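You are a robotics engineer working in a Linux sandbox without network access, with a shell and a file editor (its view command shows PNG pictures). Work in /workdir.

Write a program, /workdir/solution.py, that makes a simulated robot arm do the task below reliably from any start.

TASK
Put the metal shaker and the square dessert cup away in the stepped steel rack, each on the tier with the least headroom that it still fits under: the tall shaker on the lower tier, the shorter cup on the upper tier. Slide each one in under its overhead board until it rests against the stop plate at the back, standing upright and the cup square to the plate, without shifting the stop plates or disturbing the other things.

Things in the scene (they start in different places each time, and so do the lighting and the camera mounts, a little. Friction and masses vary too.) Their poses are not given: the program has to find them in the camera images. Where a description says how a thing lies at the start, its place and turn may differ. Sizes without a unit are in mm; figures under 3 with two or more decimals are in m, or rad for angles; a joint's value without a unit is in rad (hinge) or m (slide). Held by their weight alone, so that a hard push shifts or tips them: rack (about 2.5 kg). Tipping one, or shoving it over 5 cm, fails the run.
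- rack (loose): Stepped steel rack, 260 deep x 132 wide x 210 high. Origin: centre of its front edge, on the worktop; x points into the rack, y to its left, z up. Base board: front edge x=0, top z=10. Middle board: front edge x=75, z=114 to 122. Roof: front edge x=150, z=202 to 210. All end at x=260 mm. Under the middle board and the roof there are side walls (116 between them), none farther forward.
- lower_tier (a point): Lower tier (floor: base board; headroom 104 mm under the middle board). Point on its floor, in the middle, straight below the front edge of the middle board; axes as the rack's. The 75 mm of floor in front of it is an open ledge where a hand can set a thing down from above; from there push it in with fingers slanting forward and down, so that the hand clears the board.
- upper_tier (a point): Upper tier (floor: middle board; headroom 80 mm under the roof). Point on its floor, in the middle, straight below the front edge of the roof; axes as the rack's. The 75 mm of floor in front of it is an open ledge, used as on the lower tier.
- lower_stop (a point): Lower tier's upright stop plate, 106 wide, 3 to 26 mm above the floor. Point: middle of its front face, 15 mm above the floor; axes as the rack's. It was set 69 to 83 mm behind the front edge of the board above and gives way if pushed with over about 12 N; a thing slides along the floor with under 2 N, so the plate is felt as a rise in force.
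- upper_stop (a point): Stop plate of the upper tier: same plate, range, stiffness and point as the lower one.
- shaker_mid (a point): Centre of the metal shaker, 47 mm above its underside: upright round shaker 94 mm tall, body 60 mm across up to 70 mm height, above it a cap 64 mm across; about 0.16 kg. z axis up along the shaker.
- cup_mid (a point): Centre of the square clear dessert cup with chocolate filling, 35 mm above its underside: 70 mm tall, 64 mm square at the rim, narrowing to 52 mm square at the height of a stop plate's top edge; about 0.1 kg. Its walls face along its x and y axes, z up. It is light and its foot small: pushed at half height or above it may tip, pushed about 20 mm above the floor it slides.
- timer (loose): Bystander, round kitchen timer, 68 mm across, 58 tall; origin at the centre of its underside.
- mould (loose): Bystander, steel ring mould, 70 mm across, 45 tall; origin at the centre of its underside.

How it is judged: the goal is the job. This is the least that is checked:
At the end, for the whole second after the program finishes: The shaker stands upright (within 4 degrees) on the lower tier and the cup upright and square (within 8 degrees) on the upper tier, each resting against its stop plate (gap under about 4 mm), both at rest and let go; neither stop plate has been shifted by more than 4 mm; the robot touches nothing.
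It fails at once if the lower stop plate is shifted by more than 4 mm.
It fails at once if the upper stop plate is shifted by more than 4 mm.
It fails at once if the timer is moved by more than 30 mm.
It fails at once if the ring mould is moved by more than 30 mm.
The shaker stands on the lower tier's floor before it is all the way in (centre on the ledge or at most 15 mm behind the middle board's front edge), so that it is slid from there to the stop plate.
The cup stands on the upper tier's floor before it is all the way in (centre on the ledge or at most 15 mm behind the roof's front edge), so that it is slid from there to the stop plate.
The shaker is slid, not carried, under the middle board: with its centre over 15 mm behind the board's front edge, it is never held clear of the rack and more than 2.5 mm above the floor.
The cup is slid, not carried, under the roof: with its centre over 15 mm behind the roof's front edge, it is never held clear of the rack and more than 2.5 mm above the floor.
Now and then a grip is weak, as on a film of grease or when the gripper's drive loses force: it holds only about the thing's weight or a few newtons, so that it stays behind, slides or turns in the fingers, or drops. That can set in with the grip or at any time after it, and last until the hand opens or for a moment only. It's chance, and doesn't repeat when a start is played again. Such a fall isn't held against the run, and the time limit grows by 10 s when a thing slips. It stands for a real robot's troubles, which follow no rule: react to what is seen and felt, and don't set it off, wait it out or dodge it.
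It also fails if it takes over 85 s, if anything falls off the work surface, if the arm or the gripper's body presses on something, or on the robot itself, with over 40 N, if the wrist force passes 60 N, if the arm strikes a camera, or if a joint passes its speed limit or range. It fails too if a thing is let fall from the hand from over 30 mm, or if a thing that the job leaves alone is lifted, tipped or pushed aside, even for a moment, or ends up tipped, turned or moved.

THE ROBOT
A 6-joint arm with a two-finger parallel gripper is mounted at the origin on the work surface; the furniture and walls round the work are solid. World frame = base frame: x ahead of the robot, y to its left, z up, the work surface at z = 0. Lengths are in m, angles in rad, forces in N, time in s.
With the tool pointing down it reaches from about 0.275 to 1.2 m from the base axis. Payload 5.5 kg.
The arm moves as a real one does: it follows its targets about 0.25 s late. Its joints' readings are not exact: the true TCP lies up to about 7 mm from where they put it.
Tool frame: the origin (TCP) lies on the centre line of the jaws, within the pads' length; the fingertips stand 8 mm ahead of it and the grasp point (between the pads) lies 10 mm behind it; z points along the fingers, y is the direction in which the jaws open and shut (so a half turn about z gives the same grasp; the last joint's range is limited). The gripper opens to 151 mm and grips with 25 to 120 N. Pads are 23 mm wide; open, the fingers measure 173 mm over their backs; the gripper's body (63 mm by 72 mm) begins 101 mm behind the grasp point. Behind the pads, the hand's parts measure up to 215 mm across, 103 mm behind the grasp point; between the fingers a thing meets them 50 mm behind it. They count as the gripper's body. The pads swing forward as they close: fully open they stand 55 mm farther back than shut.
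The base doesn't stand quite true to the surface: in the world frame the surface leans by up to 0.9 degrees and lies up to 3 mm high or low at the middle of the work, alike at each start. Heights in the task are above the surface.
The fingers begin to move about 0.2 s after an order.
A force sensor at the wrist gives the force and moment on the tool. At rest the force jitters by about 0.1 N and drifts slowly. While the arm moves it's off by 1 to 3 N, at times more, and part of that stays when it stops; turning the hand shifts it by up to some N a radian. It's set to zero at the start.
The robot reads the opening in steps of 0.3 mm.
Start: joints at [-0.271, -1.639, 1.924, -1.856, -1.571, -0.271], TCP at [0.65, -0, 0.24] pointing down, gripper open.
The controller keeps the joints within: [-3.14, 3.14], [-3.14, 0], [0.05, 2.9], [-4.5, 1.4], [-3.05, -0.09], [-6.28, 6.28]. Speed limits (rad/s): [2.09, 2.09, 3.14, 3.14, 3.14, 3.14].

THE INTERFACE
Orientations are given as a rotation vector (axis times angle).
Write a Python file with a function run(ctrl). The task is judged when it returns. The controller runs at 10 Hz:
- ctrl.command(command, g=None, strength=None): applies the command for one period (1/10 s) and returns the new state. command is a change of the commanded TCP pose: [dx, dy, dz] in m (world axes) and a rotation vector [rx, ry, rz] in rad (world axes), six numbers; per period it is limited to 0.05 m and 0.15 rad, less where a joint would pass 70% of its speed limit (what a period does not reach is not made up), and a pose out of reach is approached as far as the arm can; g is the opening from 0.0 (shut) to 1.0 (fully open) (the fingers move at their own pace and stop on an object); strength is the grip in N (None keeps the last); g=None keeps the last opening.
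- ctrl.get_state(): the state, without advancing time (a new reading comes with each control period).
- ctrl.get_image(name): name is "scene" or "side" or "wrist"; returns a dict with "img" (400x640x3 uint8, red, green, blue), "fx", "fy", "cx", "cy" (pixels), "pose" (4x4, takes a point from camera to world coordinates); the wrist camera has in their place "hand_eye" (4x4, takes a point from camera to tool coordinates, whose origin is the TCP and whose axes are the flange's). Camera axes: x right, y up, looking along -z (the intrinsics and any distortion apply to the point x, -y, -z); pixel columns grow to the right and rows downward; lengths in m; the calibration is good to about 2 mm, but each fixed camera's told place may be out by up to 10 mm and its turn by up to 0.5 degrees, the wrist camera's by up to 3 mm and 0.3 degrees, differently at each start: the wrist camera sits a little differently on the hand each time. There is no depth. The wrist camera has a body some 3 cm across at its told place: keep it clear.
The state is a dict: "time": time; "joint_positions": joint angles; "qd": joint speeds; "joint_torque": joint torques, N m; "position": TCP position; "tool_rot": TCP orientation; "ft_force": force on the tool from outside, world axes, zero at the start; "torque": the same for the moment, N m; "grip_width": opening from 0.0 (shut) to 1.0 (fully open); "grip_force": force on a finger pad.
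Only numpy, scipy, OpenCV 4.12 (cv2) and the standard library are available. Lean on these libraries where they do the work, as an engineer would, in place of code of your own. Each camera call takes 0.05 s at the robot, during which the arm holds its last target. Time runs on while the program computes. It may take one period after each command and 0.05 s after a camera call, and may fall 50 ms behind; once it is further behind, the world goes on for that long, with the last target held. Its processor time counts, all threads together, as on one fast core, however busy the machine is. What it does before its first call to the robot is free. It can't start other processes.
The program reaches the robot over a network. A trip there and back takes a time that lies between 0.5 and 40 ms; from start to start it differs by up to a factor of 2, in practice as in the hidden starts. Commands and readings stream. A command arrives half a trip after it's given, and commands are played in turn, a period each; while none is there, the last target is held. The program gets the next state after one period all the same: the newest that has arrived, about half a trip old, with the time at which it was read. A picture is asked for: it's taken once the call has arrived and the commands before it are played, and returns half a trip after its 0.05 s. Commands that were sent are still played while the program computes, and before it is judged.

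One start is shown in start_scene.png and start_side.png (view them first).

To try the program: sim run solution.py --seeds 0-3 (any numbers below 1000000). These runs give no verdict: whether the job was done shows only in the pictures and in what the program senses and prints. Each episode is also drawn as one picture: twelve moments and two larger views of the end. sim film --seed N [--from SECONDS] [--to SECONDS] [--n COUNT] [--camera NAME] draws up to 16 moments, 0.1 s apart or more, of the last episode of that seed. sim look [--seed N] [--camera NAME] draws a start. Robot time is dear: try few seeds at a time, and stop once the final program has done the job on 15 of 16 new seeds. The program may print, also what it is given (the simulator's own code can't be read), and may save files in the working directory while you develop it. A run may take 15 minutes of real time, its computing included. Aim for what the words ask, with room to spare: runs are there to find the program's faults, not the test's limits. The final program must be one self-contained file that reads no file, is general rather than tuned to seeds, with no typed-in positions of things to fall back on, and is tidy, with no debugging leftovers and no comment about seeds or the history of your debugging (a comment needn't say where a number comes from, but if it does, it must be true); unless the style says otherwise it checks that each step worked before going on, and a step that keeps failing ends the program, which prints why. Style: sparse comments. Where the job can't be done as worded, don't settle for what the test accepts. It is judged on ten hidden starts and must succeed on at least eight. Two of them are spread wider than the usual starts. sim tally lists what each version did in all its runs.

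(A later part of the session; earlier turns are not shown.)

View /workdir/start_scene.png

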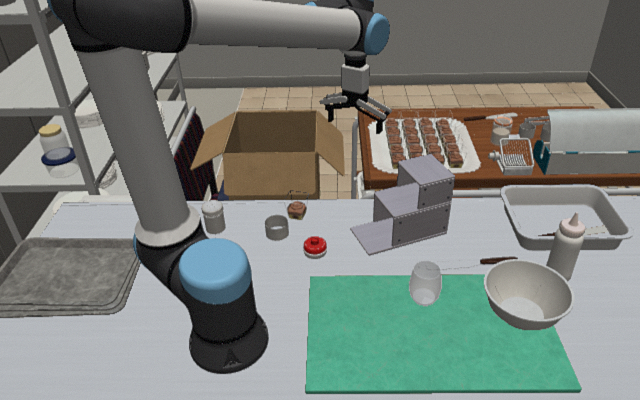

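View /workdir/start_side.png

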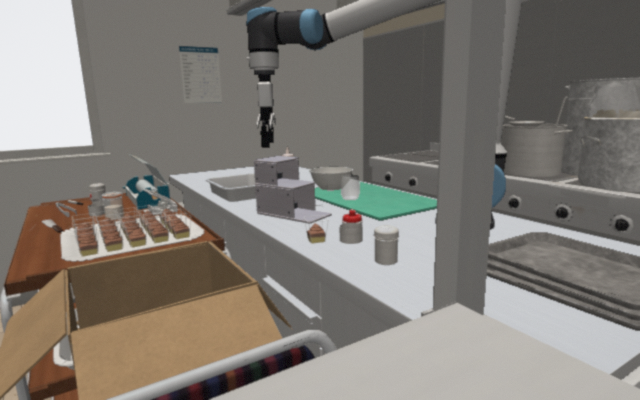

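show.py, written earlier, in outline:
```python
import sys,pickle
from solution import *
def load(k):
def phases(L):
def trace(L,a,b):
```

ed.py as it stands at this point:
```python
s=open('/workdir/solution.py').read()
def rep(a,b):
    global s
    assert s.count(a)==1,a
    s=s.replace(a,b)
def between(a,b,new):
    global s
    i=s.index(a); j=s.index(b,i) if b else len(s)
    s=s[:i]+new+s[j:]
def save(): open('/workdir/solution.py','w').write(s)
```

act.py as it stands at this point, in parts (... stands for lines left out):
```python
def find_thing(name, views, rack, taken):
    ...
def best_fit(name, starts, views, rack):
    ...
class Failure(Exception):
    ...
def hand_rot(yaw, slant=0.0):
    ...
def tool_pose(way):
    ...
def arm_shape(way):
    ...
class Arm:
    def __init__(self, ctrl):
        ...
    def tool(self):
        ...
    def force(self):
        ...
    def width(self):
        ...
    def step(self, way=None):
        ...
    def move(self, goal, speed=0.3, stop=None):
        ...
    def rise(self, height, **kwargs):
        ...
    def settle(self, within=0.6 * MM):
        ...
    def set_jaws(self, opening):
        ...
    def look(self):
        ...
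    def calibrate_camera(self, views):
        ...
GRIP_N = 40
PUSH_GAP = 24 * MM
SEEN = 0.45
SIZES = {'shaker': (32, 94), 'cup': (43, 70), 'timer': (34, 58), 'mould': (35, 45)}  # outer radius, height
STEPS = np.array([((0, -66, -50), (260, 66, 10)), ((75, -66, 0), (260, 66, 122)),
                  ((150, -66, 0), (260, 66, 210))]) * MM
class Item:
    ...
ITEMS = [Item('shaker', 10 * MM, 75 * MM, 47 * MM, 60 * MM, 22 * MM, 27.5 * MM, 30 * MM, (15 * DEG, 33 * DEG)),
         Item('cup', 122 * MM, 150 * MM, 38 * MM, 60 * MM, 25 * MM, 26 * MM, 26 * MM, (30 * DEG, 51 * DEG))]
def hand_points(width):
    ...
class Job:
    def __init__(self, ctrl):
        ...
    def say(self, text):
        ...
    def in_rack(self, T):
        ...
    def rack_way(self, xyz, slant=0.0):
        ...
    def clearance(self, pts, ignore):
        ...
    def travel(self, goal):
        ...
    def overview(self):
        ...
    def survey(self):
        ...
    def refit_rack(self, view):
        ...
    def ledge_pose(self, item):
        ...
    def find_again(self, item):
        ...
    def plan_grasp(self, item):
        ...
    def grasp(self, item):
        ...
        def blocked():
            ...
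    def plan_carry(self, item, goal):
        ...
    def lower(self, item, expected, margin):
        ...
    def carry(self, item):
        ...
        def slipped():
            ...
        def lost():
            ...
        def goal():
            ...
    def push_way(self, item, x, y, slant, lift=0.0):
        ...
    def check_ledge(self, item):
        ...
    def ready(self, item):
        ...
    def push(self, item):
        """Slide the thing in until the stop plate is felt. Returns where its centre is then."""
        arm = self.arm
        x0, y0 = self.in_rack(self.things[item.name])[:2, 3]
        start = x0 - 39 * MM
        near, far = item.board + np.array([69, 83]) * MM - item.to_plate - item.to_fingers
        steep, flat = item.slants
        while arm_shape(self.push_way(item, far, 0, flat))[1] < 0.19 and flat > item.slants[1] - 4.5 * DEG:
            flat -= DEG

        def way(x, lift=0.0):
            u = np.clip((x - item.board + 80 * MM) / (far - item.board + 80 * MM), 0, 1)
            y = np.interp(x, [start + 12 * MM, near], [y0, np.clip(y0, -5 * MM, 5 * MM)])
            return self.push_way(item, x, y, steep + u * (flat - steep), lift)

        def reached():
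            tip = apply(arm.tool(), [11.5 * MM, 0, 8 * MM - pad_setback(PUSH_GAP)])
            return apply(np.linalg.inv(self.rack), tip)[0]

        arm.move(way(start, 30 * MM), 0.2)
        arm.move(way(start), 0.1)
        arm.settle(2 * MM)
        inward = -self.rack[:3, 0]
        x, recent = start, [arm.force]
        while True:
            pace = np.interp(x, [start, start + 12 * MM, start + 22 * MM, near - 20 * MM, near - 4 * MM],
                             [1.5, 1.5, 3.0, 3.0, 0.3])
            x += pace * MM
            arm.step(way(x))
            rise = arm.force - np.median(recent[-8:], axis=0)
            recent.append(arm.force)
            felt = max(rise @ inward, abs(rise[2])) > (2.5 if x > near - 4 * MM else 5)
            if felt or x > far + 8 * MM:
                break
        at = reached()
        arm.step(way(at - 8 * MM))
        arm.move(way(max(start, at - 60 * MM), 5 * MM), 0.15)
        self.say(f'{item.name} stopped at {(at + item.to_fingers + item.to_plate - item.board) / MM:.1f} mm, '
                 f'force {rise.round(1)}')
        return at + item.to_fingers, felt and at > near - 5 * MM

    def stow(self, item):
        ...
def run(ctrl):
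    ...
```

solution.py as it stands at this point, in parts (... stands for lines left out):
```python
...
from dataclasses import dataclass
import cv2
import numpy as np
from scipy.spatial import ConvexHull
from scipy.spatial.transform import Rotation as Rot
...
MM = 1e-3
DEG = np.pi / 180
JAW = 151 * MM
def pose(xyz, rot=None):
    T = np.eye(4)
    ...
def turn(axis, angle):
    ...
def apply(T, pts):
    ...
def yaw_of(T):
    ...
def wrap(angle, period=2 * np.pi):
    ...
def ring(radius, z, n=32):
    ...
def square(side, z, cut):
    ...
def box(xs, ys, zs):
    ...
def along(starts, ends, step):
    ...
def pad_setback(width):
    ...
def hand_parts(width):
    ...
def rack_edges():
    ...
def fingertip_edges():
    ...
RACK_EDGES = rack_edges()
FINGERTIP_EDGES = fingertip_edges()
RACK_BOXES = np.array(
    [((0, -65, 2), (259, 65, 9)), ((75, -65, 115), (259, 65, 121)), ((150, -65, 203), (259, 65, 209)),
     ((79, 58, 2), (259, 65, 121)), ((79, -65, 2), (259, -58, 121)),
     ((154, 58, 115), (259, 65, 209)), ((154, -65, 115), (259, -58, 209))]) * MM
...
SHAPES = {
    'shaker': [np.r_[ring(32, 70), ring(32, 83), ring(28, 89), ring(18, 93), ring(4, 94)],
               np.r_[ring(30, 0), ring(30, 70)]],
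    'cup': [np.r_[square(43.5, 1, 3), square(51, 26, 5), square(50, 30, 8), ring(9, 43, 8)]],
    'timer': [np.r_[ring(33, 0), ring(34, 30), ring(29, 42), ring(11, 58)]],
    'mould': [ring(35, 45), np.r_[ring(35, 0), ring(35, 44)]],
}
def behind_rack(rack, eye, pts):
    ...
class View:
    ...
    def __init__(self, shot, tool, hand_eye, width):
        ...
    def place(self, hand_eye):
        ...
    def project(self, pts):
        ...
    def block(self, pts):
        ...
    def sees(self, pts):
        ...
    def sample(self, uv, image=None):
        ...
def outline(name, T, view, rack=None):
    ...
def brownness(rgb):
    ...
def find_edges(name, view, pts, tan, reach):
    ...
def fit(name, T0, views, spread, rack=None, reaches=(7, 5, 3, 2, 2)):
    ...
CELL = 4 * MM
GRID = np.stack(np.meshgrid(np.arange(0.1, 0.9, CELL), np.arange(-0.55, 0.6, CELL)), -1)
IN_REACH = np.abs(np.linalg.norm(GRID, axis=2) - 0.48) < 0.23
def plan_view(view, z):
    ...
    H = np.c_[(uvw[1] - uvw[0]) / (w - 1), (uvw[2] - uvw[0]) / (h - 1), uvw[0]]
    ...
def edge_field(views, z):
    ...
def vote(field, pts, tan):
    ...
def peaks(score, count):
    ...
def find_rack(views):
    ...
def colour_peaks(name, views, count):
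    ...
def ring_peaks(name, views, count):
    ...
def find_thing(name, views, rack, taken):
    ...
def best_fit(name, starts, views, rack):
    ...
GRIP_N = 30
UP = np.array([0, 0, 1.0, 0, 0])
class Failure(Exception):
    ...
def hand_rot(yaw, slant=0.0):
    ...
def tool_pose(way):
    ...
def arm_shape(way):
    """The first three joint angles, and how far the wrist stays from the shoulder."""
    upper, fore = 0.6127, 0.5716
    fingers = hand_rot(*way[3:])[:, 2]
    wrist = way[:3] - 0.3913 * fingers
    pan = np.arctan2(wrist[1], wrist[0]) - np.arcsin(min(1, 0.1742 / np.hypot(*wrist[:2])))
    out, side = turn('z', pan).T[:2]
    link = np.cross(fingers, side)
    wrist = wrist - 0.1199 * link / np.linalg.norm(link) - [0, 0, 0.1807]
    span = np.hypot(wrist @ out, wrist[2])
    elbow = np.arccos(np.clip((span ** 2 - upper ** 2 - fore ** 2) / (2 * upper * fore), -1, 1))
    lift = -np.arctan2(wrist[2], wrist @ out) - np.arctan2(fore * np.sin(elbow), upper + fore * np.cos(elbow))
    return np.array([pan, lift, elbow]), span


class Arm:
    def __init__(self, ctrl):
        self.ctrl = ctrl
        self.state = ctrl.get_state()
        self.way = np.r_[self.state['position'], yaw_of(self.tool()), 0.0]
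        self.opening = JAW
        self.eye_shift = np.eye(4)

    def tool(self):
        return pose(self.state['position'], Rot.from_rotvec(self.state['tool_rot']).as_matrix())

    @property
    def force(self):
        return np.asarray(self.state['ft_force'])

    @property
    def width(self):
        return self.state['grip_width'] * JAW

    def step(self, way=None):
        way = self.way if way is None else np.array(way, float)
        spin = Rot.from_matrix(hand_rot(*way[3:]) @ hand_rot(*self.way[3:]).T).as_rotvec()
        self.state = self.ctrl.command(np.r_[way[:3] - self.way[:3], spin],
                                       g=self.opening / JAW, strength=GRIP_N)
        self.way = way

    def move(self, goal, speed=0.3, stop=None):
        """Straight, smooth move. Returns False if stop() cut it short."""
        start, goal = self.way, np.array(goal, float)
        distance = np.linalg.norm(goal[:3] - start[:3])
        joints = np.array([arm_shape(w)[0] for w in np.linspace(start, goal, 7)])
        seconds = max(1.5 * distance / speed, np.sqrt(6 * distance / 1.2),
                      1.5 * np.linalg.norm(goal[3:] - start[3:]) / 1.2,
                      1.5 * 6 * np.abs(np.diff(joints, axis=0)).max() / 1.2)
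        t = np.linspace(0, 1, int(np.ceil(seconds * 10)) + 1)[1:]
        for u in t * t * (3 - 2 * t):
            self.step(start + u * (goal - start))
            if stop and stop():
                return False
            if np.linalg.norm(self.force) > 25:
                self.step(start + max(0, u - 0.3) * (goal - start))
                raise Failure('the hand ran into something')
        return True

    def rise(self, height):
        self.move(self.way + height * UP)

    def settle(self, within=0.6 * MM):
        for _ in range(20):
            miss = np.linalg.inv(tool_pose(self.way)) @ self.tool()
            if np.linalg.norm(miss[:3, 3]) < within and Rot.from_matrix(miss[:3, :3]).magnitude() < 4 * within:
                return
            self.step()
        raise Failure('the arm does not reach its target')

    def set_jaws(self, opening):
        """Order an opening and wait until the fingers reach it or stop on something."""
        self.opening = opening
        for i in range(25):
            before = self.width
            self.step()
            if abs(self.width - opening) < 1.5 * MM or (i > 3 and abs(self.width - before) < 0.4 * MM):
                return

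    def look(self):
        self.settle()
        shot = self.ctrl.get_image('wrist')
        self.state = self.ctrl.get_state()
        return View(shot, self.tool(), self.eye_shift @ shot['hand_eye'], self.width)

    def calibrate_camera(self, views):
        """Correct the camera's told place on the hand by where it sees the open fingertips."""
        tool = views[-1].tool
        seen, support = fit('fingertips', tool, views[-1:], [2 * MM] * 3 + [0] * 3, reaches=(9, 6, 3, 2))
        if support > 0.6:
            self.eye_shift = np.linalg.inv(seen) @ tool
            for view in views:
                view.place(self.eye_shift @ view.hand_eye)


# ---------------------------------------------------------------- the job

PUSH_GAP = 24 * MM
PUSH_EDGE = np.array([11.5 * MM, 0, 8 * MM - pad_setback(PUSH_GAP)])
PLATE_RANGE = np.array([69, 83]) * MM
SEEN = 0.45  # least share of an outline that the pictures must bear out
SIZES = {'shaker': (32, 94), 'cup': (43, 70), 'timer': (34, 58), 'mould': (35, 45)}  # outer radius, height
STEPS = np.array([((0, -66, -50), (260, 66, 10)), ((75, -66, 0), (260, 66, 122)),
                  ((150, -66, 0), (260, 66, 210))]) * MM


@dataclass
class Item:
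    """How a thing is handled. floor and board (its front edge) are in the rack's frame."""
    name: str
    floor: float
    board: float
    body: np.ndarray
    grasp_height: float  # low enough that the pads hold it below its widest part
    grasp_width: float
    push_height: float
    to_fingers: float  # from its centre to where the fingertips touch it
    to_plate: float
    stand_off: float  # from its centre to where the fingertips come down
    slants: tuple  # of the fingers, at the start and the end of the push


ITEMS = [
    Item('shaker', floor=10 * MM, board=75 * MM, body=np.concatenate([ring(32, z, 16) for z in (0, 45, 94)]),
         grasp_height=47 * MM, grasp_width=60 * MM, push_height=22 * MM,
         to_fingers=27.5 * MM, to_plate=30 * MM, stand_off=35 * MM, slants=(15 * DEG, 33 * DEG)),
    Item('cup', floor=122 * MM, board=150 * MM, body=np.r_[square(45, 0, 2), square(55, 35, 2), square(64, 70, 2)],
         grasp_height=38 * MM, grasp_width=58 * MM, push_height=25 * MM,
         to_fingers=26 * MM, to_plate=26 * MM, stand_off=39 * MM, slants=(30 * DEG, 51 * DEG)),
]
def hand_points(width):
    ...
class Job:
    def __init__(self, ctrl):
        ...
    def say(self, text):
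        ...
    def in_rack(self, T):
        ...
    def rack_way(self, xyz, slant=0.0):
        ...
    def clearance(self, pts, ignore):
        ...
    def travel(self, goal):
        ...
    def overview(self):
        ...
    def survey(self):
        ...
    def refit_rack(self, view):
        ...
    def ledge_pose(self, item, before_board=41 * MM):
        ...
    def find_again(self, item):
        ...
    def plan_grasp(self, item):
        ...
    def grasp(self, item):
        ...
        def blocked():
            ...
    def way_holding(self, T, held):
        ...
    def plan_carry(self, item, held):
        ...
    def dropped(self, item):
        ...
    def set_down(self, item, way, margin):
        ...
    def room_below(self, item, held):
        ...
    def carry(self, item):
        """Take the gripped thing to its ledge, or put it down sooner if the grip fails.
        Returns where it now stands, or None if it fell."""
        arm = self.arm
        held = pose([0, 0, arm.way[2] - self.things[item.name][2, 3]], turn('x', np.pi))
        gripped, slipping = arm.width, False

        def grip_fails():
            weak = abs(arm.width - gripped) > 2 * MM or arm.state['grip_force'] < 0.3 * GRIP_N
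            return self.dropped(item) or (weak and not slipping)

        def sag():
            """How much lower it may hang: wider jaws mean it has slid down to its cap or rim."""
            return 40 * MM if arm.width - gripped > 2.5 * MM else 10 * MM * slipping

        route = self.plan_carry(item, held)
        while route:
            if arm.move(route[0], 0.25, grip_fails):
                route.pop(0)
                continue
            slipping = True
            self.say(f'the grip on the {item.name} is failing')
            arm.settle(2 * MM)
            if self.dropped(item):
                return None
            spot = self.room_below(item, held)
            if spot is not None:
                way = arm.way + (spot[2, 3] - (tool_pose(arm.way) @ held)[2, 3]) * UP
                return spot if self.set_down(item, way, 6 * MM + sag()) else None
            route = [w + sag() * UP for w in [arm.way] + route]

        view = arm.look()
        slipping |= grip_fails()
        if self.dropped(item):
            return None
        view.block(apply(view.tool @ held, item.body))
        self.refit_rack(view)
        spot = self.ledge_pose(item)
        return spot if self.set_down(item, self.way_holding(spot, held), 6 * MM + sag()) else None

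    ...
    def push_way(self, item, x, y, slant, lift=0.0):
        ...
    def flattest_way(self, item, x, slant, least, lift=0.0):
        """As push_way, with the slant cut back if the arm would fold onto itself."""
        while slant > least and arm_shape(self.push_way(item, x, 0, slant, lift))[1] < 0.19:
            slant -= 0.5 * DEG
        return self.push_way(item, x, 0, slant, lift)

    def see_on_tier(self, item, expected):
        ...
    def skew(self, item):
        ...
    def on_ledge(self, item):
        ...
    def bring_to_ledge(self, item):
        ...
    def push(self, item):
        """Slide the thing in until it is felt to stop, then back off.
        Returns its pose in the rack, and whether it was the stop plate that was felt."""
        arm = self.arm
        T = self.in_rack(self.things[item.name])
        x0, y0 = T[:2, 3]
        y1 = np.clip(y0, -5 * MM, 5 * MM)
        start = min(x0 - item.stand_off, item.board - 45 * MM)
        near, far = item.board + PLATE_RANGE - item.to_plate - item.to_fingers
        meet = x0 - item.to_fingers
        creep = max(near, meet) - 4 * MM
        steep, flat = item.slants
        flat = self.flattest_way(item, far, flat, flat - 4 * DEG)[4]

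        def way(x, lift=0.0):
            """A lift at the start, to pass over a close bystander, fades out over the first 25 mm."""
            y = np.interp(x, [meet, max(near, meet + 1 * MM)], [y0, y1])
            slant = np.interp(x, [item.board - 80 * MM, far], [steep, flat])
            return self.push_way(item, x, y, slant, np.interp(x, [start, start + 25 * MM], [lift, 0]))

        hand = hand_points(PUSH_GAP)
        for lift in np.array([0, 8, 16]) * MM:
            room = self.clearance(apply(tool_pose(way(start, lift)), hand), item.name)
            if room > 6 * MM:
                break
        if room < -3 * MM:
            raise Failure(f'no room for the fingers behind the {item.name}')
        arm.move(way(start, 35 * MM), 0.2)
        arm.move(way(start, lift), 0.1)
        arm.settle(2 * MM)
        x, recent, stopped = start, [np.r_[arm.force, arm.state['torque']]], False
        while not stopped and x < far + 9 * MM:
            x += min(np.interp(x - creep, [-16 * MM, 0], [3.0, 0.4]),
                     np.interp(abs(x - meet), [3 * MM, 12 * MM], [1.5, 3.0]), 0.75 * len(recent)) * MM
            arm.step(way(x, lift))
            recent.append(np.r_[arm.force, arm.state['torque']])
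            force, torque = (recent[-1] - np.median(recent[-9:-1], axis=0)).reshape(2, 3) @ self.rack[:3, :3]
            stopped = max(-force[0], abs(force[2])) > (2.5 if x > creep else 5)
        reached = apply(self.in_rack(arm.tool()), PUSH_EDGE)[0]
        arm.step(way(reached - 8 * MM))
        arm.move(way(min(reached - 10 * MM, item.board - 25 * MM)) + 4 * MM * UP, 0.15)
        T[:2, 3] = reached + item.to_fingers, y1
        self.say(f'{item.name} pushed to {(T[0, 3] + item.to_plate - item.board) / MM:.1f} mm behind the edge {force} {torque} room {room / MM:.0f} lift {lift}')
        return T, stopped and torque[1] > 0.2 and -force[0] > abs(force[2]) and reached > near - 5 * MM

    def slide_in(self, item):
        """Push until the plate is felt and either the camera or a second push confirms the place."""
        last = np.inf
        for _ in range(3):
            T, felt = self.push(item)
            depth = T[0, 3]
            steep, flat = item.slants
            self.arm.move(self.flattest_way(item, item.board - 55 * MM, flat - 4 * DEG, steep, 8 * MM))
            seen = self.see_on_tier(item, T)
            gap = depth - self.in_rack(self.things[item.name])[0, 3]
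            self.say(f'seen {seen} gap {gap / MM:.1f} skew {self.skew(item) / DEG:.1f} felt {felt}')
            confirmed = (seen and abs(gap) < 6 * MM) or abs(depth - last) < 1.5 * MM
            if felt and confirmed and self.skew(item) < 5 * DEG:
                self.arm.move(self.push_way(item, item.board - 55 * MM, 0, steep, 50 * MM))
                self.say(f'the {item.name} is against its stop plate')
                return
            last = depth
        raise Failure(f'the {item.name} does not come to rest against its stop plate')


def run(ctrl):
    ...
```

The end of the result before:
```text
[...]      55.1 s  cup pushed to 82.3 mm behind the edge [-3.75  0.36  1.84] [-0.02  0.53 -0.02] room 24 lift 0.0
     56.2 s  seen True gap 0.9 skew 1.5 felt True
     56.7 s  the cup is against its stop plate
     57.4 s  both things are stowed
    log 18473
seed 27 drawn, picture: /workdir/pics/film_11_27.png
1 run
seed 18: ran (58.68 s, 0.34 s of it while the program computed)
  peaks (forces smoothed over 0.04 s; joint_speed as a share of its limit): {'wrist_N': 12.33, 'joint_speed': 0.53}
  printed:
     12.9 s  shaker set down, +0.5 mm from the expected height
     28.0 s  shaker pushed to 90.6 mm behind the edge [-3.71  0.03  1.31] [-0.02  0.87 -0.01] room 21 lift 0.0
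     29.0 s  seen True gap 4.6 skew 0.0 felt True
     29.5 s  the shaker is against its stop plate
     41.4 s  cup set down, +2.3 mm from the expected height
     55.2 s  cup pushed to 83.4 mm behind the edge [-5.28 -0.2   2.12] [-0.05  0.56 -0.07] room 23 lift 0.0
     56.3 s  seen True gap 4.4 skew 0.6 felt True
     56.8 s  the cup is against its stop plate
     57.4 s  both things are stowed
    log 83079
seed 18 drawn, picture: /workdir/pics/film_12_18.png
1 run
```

```bash
cd /workdir; cat > plate.py <<'E'

def _plates(self):
    arm=self.arm; arm.opening=JAW
    arm.move(np.r_[arm.way[:2],max(arm.way[2],.25),arm.way[3:]])
    for x,z in ((40,215),(20,110)):
        w=self.rack_way([x*MM,0,z*MM]); w[3]=yaw_of(self.rack)+np.pi; w[4]=-30*DEG
        if z>200: arm.move(np.r_[w[:2],.27,w[3],0])
        arm.move(w); arm.settle(.2*MM); v=arm.look(); T,s=fit('rack',self.rack,[v],[.005]*3+[.005]*3); print('plate view',v.n,s)
    arm.rise(.14); arm.move(np.r_[arm.way[:3],yaw_of(self.rack),0])
_sv=Job.survey
def _survey(self): _sv(self); _plates(self)
Job.survey=_survey
_si=Job.slide_in
def _slide(self,item):
    _si(self,item)
    if item.name=='cup': _plates(self)
Job.slide_in=_slide
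E
cat solution.py dbg.py plate.py > dev.py; sim run dev.py --seeds 18; cat > t14.py <<'E'
from show import *
L=load(sys.argv[1]); ims=[]
for n,T0,T,s,vs,rack,who in L['fits']:
    if who=='_plates':
        v=L['V'][vs[0]]; up=len(ims)%2==0; b,f=(150,122) if up else (75,10)
        c=v.project(apply(T,np.array([b+76,0,f+15])*MM)); x,y=(c-[80,60]).astype(int); k=6
        im=cv2.resize(L['views'][vs[0]][0]['img'][y:y+120,x:x+160,::-1],None,fx=k,fy=k,interpolation=cv2.INTER_CUBIC)
        im=cv2.convertScaleAbs(im,alpha=1.5)
        for d,col in ((69,(0,255,0)),(83,(0,0,255))):
            for z in (3,26):
              for yy in (-53,-45,45,53):
                u=v.project(apply(T,np.array([b+d,yy,f+z])*MM)); cv2.circle(im,tuple(np.rint((u-[x,y]+.5)*k-.5).astype(int)),2,col,-1)
        ims.append(im[::-1,::-1]); print(T[:3,3]/MM)
cv2.imwrite('m.png',np.vstack([np.hstack(ims[0::2]),np.hstack(ims[1::2])]))
E
python3 t14.py 83079
```

View /workdir/m.png

```text
seed 18: ran (81.71 s, 0.32 s of it while the program computed)
  peaks (forces smoothed over 0.04 s; joint_speed as a share of its limit): {'wrist_N': 12.15, 'joint_speed': 0.53}
  printed:
    plate view 3 0.9225165467915072
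    plate view 4 0.8967622412392402
     23.6 s  shaker set down, +0.5 mm from the expected height
     38.7 s  shaker pushed to 90.5 mm behind the edge [-4.44 -0.24  1.68] [-0.05  0.97 -0.01] room 21 lift 0.0
     39.7 s  seen True gap 3.7 skew 0.0 felt True
     40.2 s  the shaker is against its stop plate
     52.1 s  cup set down, +2.5 mm from the expected height
     65.8 s  cup pushed to 83.2 mm behind the edge [-4.9   0.15  2.19] [-0.07  0.55 -0.1 ] room 22 lift 0.0
     66.9 s  seen True gap 4.0 skew 1.5 felt True
     67.4 s  the cup is against its stop plate
    plate view 13 0.9305281378126452
    plate view 14 0.9211594787113964
     80.4 s  both things are stowed
    log 83079
seed 18 drawn, picture: /workdir/pics/film_13_18.png
1 run
[ 415.58 -111.56    9.02]
[ 415.27 -111.32    8.8 ]
[ 415.78 -111.71    9.46]
[ 415.9  -111.78    8.64]
```

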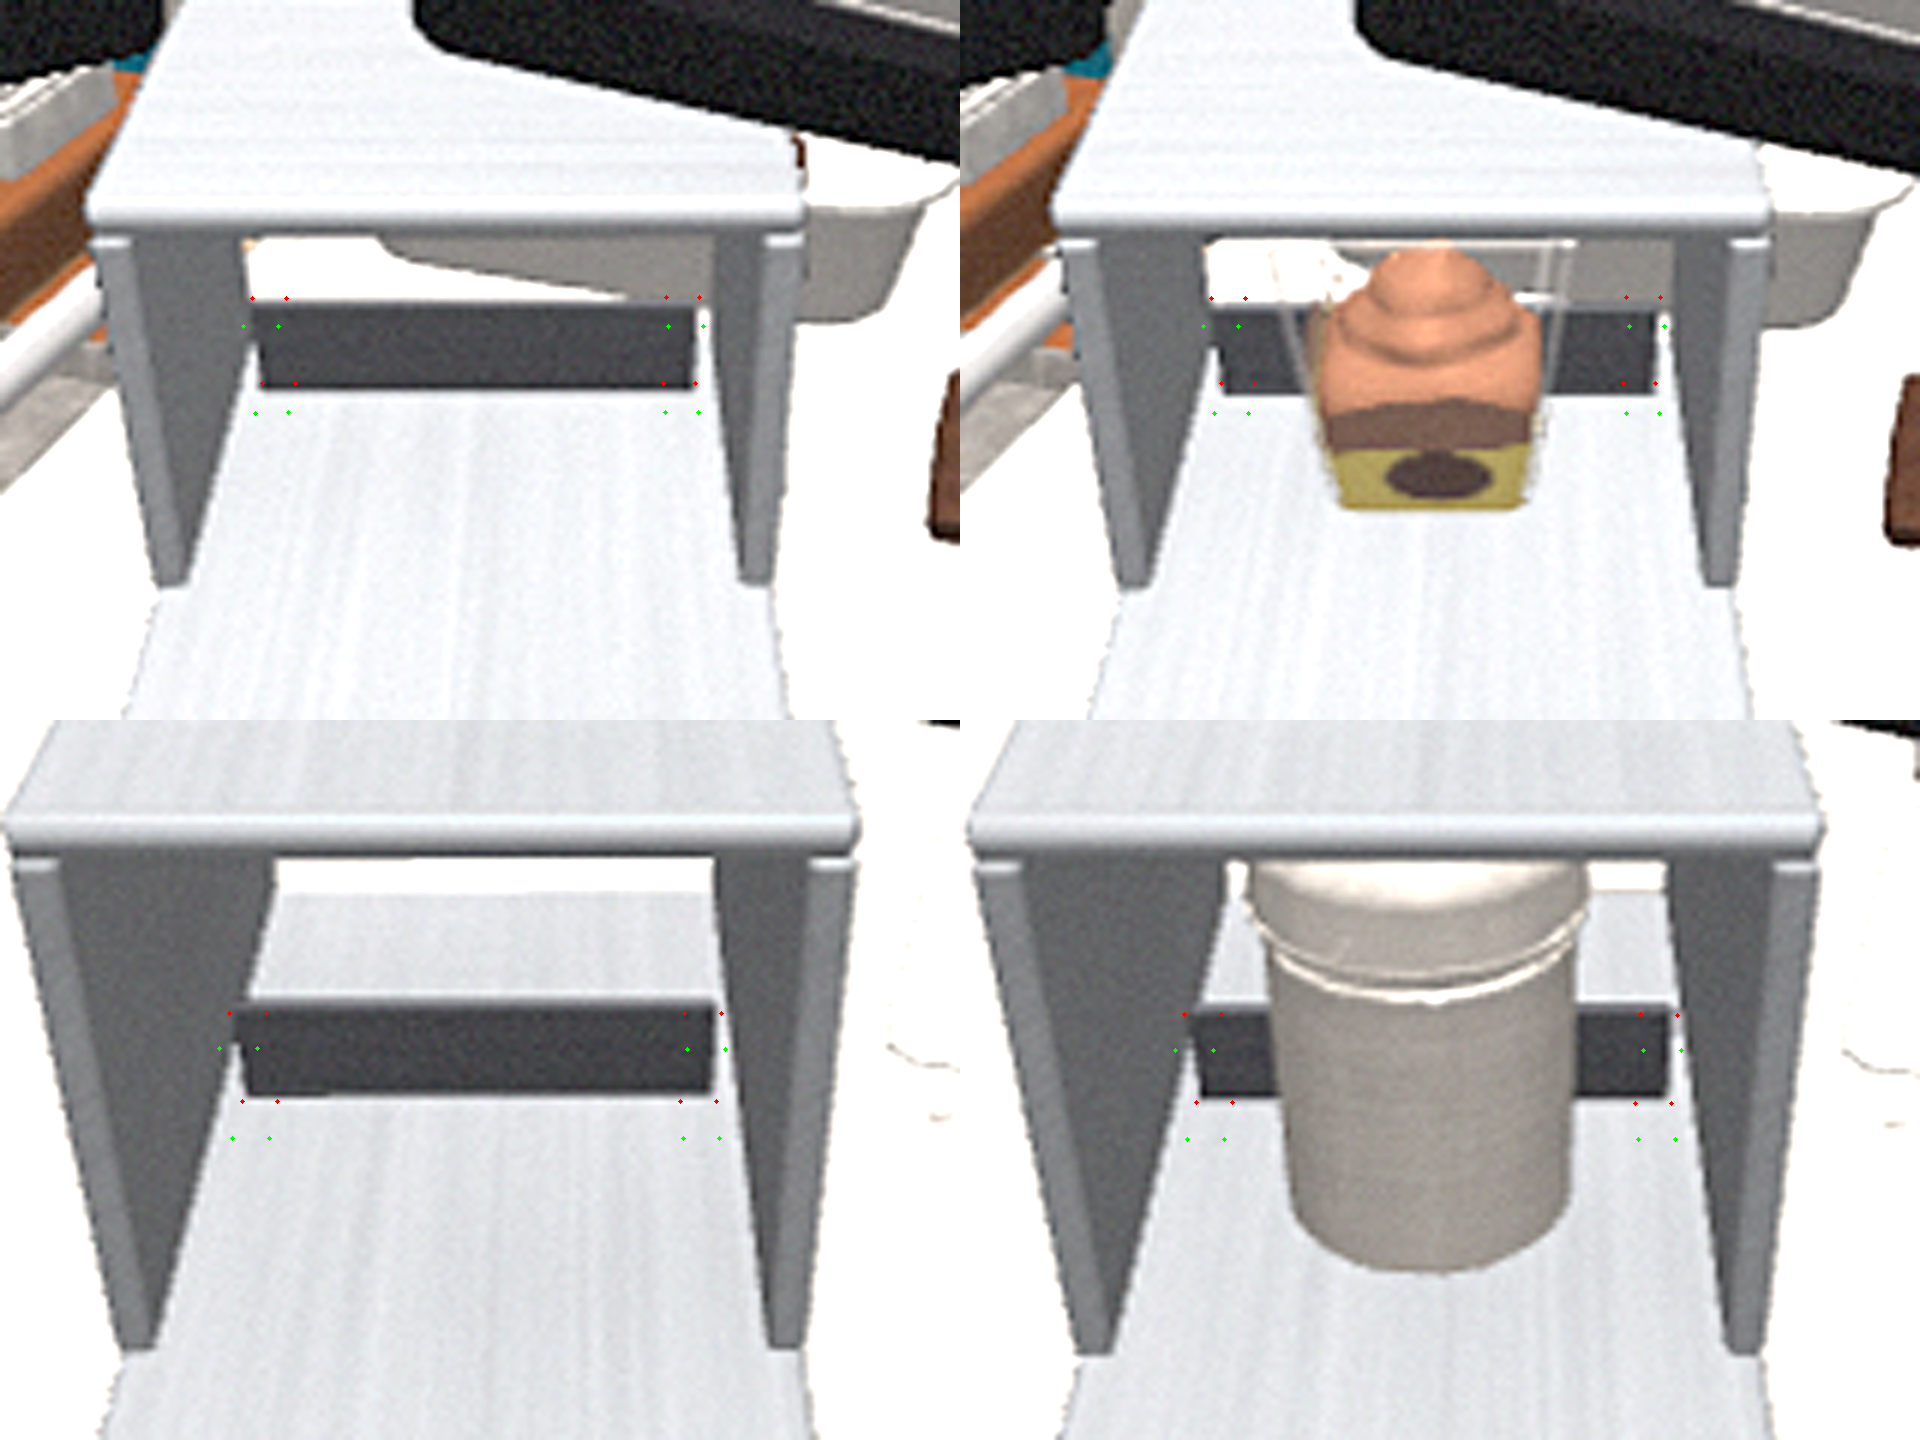

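```bash
cd /workdir; cat > t15.py <<'E'
from show import *
for k in sys.argv[1:]:
    L=load(k); st=[(arm_shape(w)[1],s['time'],w[4]/DEG,s['joint_positions']) for s,w,o,n in L['steps']]
    print(k,min(st,key=lambda r:r[0]), 'max q3',max(r[3][2] for r in st),'min q2',min(r[3][1] for r in st))
E
python3 t15.py 83079 18473; sim film --seed 18 --from 37.5 --to 38 --n 2 --camera scene
python3 - <<'E'
from ed import *
rep("push_height=22 * MM","push_height=20 * MM")
rep("(15 * DEG, 33 * DEG)","(15 * DEG, 36 * DEG)")
rep("(30 * DEG, 51 * DEG)","(30 * DEG, 53 * DEG)")
rep("PLATE_RANGE = np.array([69, 83]) * MM","PLATE_RANGE = np.array([69, 88]) * MM  # behind the board's edge; plates are felt some mm deeper than stated")
rep("x < far + 9 * MM","x < far + 8 * MM")
rep("[1] < 0.19 and","[1] < 0.19 and") if False else None
rep("lift))[1] < 0.19:","lift))[1] < 0.18:")
rep("flat, flat - 4 * DEG)[4]","flat, flat - 5 * DEG)[4]")
rep("flat - 4 * DEG, steep, 8 * MM","flat - 6 * DEG, steep, 8 * MM")
rep("-force[0] > abs(force[2]) and","-0.2 * -force[0] < force[2] < -force[0] and")
rep("way, 6 * MM + sag()","way, 8 * MM + sag()")
rep("held), 6 * MM + sag()","held), 8 * MM + sag()")
save()
E
cat > inject.py <<'E'

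_PLAN=INJ
_st2=Arm.step; _cnt={}
class _Ctl:
    def __init__(s,c): s.c=c; s.open=0
    def command(s,cmd,g=None,strength=None):
        if s.open>0: s.open-=1; g=0.5
        return s.c.command(cmd,g=g,strength=strength)
    def __getattr__(s,n): return getattr(s.c,n)
_ji=Job.__init__
def _jinit(self,ctrl): _ji(self,_Ctl(ctrl))
Job.__init__=_jinit
_ca=Job.carry
def _carry(self,item):
    trig=_PLAN.pop(item.name,None); arm=self.arm; t0=arm.state['time']; job=self
    def step(way=None):
        nonlocal trig
        if trig and trig(arm.state['time']-t0,job.in_rack(arm.tool())[:3,3]/MM):
            arm.ctrl.open=3; trig=None; print('   INJECT',round(arm.state['time'],1),job.in_rack(arm.tool())[:3,3]/MM)
        _st2(arm,way)
    arm.step=step
    r=_ca(self,item); del arm.step; return r
Job.carry=_carry
E
(cat solution.py dbg.py; echo "INJ={'shaker':lambda t,p:t>0.9,'cup':lambda t,p:p[2]>100 and p[0]>0}"; cat inject.py) > dev.py; sim run dev.py --seeds 3-4
```

```text
83079 (np.float64(0.19180913544437725), 39.1333, np.float64(28.0), array([-0.64, -2.06,  2.78, -2.75, -1.61,  0.08])) max q3 2.823317254100117 min q2 -2.3955321235085423
18473 (np.float64(0.19008095369056038), 28.3667, np.float64(28.5), array([-0.63, -2.05,  2.78, -2.76, -1.59,  0.04])) max q3 2.8264616926641364 min q2 -2.3161836856720583
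picture: /workdir/pics/part_0_18.png
seed 3: ran (15.47 s, 0.45 s of it while the program computed)
  peaks (forces smoothed over 0.04 s; joint_speed as a share of its limit): {'wrist_N': 7.1, 'joint_speed': 0.38}
  printed:
       INJECT 8.8 [-199.55  285.78  108.42]
      9.1 s  the grip on the shaker is failing
      9.6 s  lost the shaker
      9.6 s  looking for the shaker
     14.1 s  giving up: the shaker is not standing upright anywhere in view
    log 57520
seed 4: ran (80.0 s, 1.54 s of it while the program computed)
  peaks (forces smoothed over 0.04 s; joint_speed as a share of its limit): {'wrist_N': 15.1, 'joint_speed': 0.41}
  printed:
       INJECT 9.0 [-63.29 115.67  56.33]
      9.3 s  the grip on the shaker is failing
      9.9 s  lost the shaker
      9.9 s  looking for the shaker
     23.2 s  shaker set down, +2.8 mm from the expected height
     36.3 s  shaker pushed to 82.4 mm behind the edge [-4.5   0.06  1.55] [-0.02  0.97 -0.01] room 20 lift 0.0
     37.4 s  seen True gap 1.6 skew 0.0 felt True
     37.9 s  the shaker is against its stop plate
       INJECT 45.9 [ 20.74  -0.32 114.3 ]
     46.2 s  the grip on the cup is failing
     46.6 s  lost the cup
     46.6 s  looking for the cup
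     57.9 s  lost the cup
     57.9 s  looking for the cup
     65.8 s  lost the cup
     65.8 s  looking for the cup
     72.2 s  lost the cup
     72.2 s  looking for the cup
     78.7 s  lost the cup
     78.7 s  giving up: could not get the cup onto its ledge
    log 98783
seed 3 drawn, picture: /workdir/pics/film_15_3.png
seed 4 drawn, picture: /workdir/pics/film_15_4.png
2 run
```

View /workdir/pics/part_0_18.png

View /workdir/pics/film_15_3.png

```bash
cd /workdir; python3 -c "
from show import *
L=load('98783'); pics(L,range(10,22)); print([(i,round(v[4],1)) for i,v in enumerate(L['views'])])"
```

View /workdir/m.png

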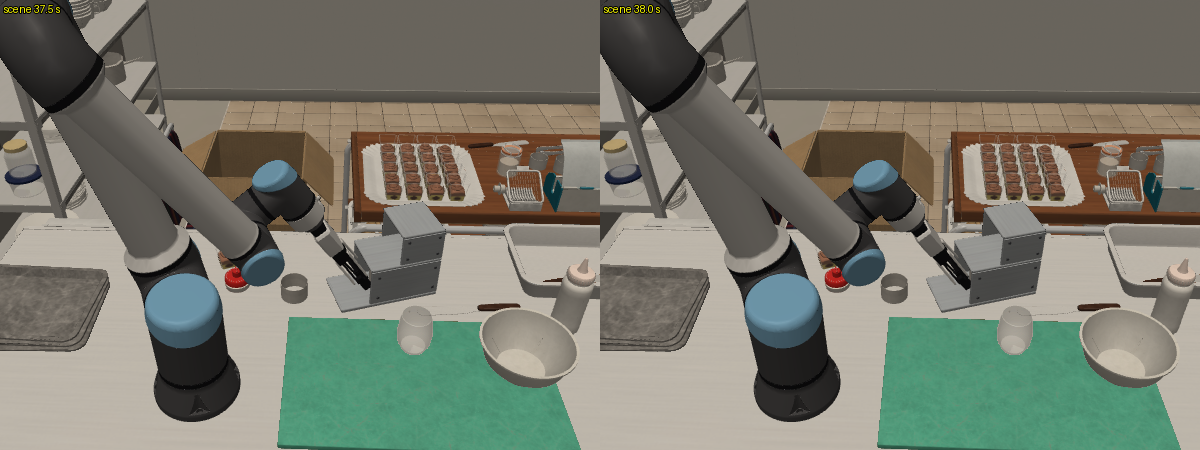

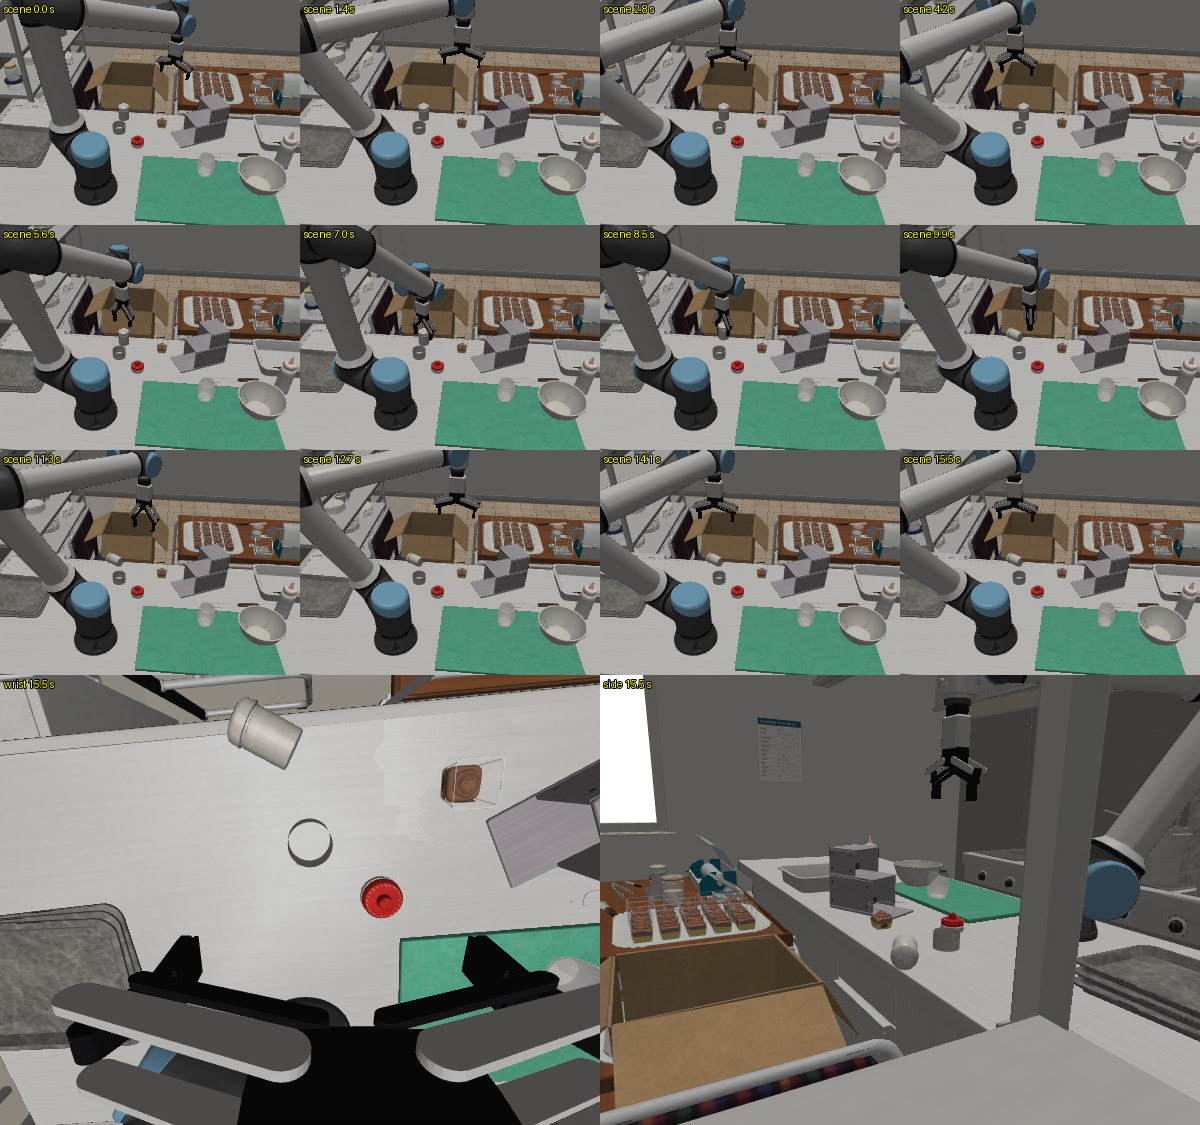

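```text
[(0, 0), (1, 1.8), (2, 3.5), (3, 5.8), (4, 12.8), (5, 14.6), (6, 16.8), (7, 20.8), (8, 25.5), (9, 37.3), (10, 40.0), (11, 49.4), (12, 51.1), (13, 54.4), (14, 61.7), (15, 63.5), (16, 65.7), (17, 68.1), (18, 69.9), (19, 72.2), (20, 74.5), (21, 76.3), (22, 78.6)]
```

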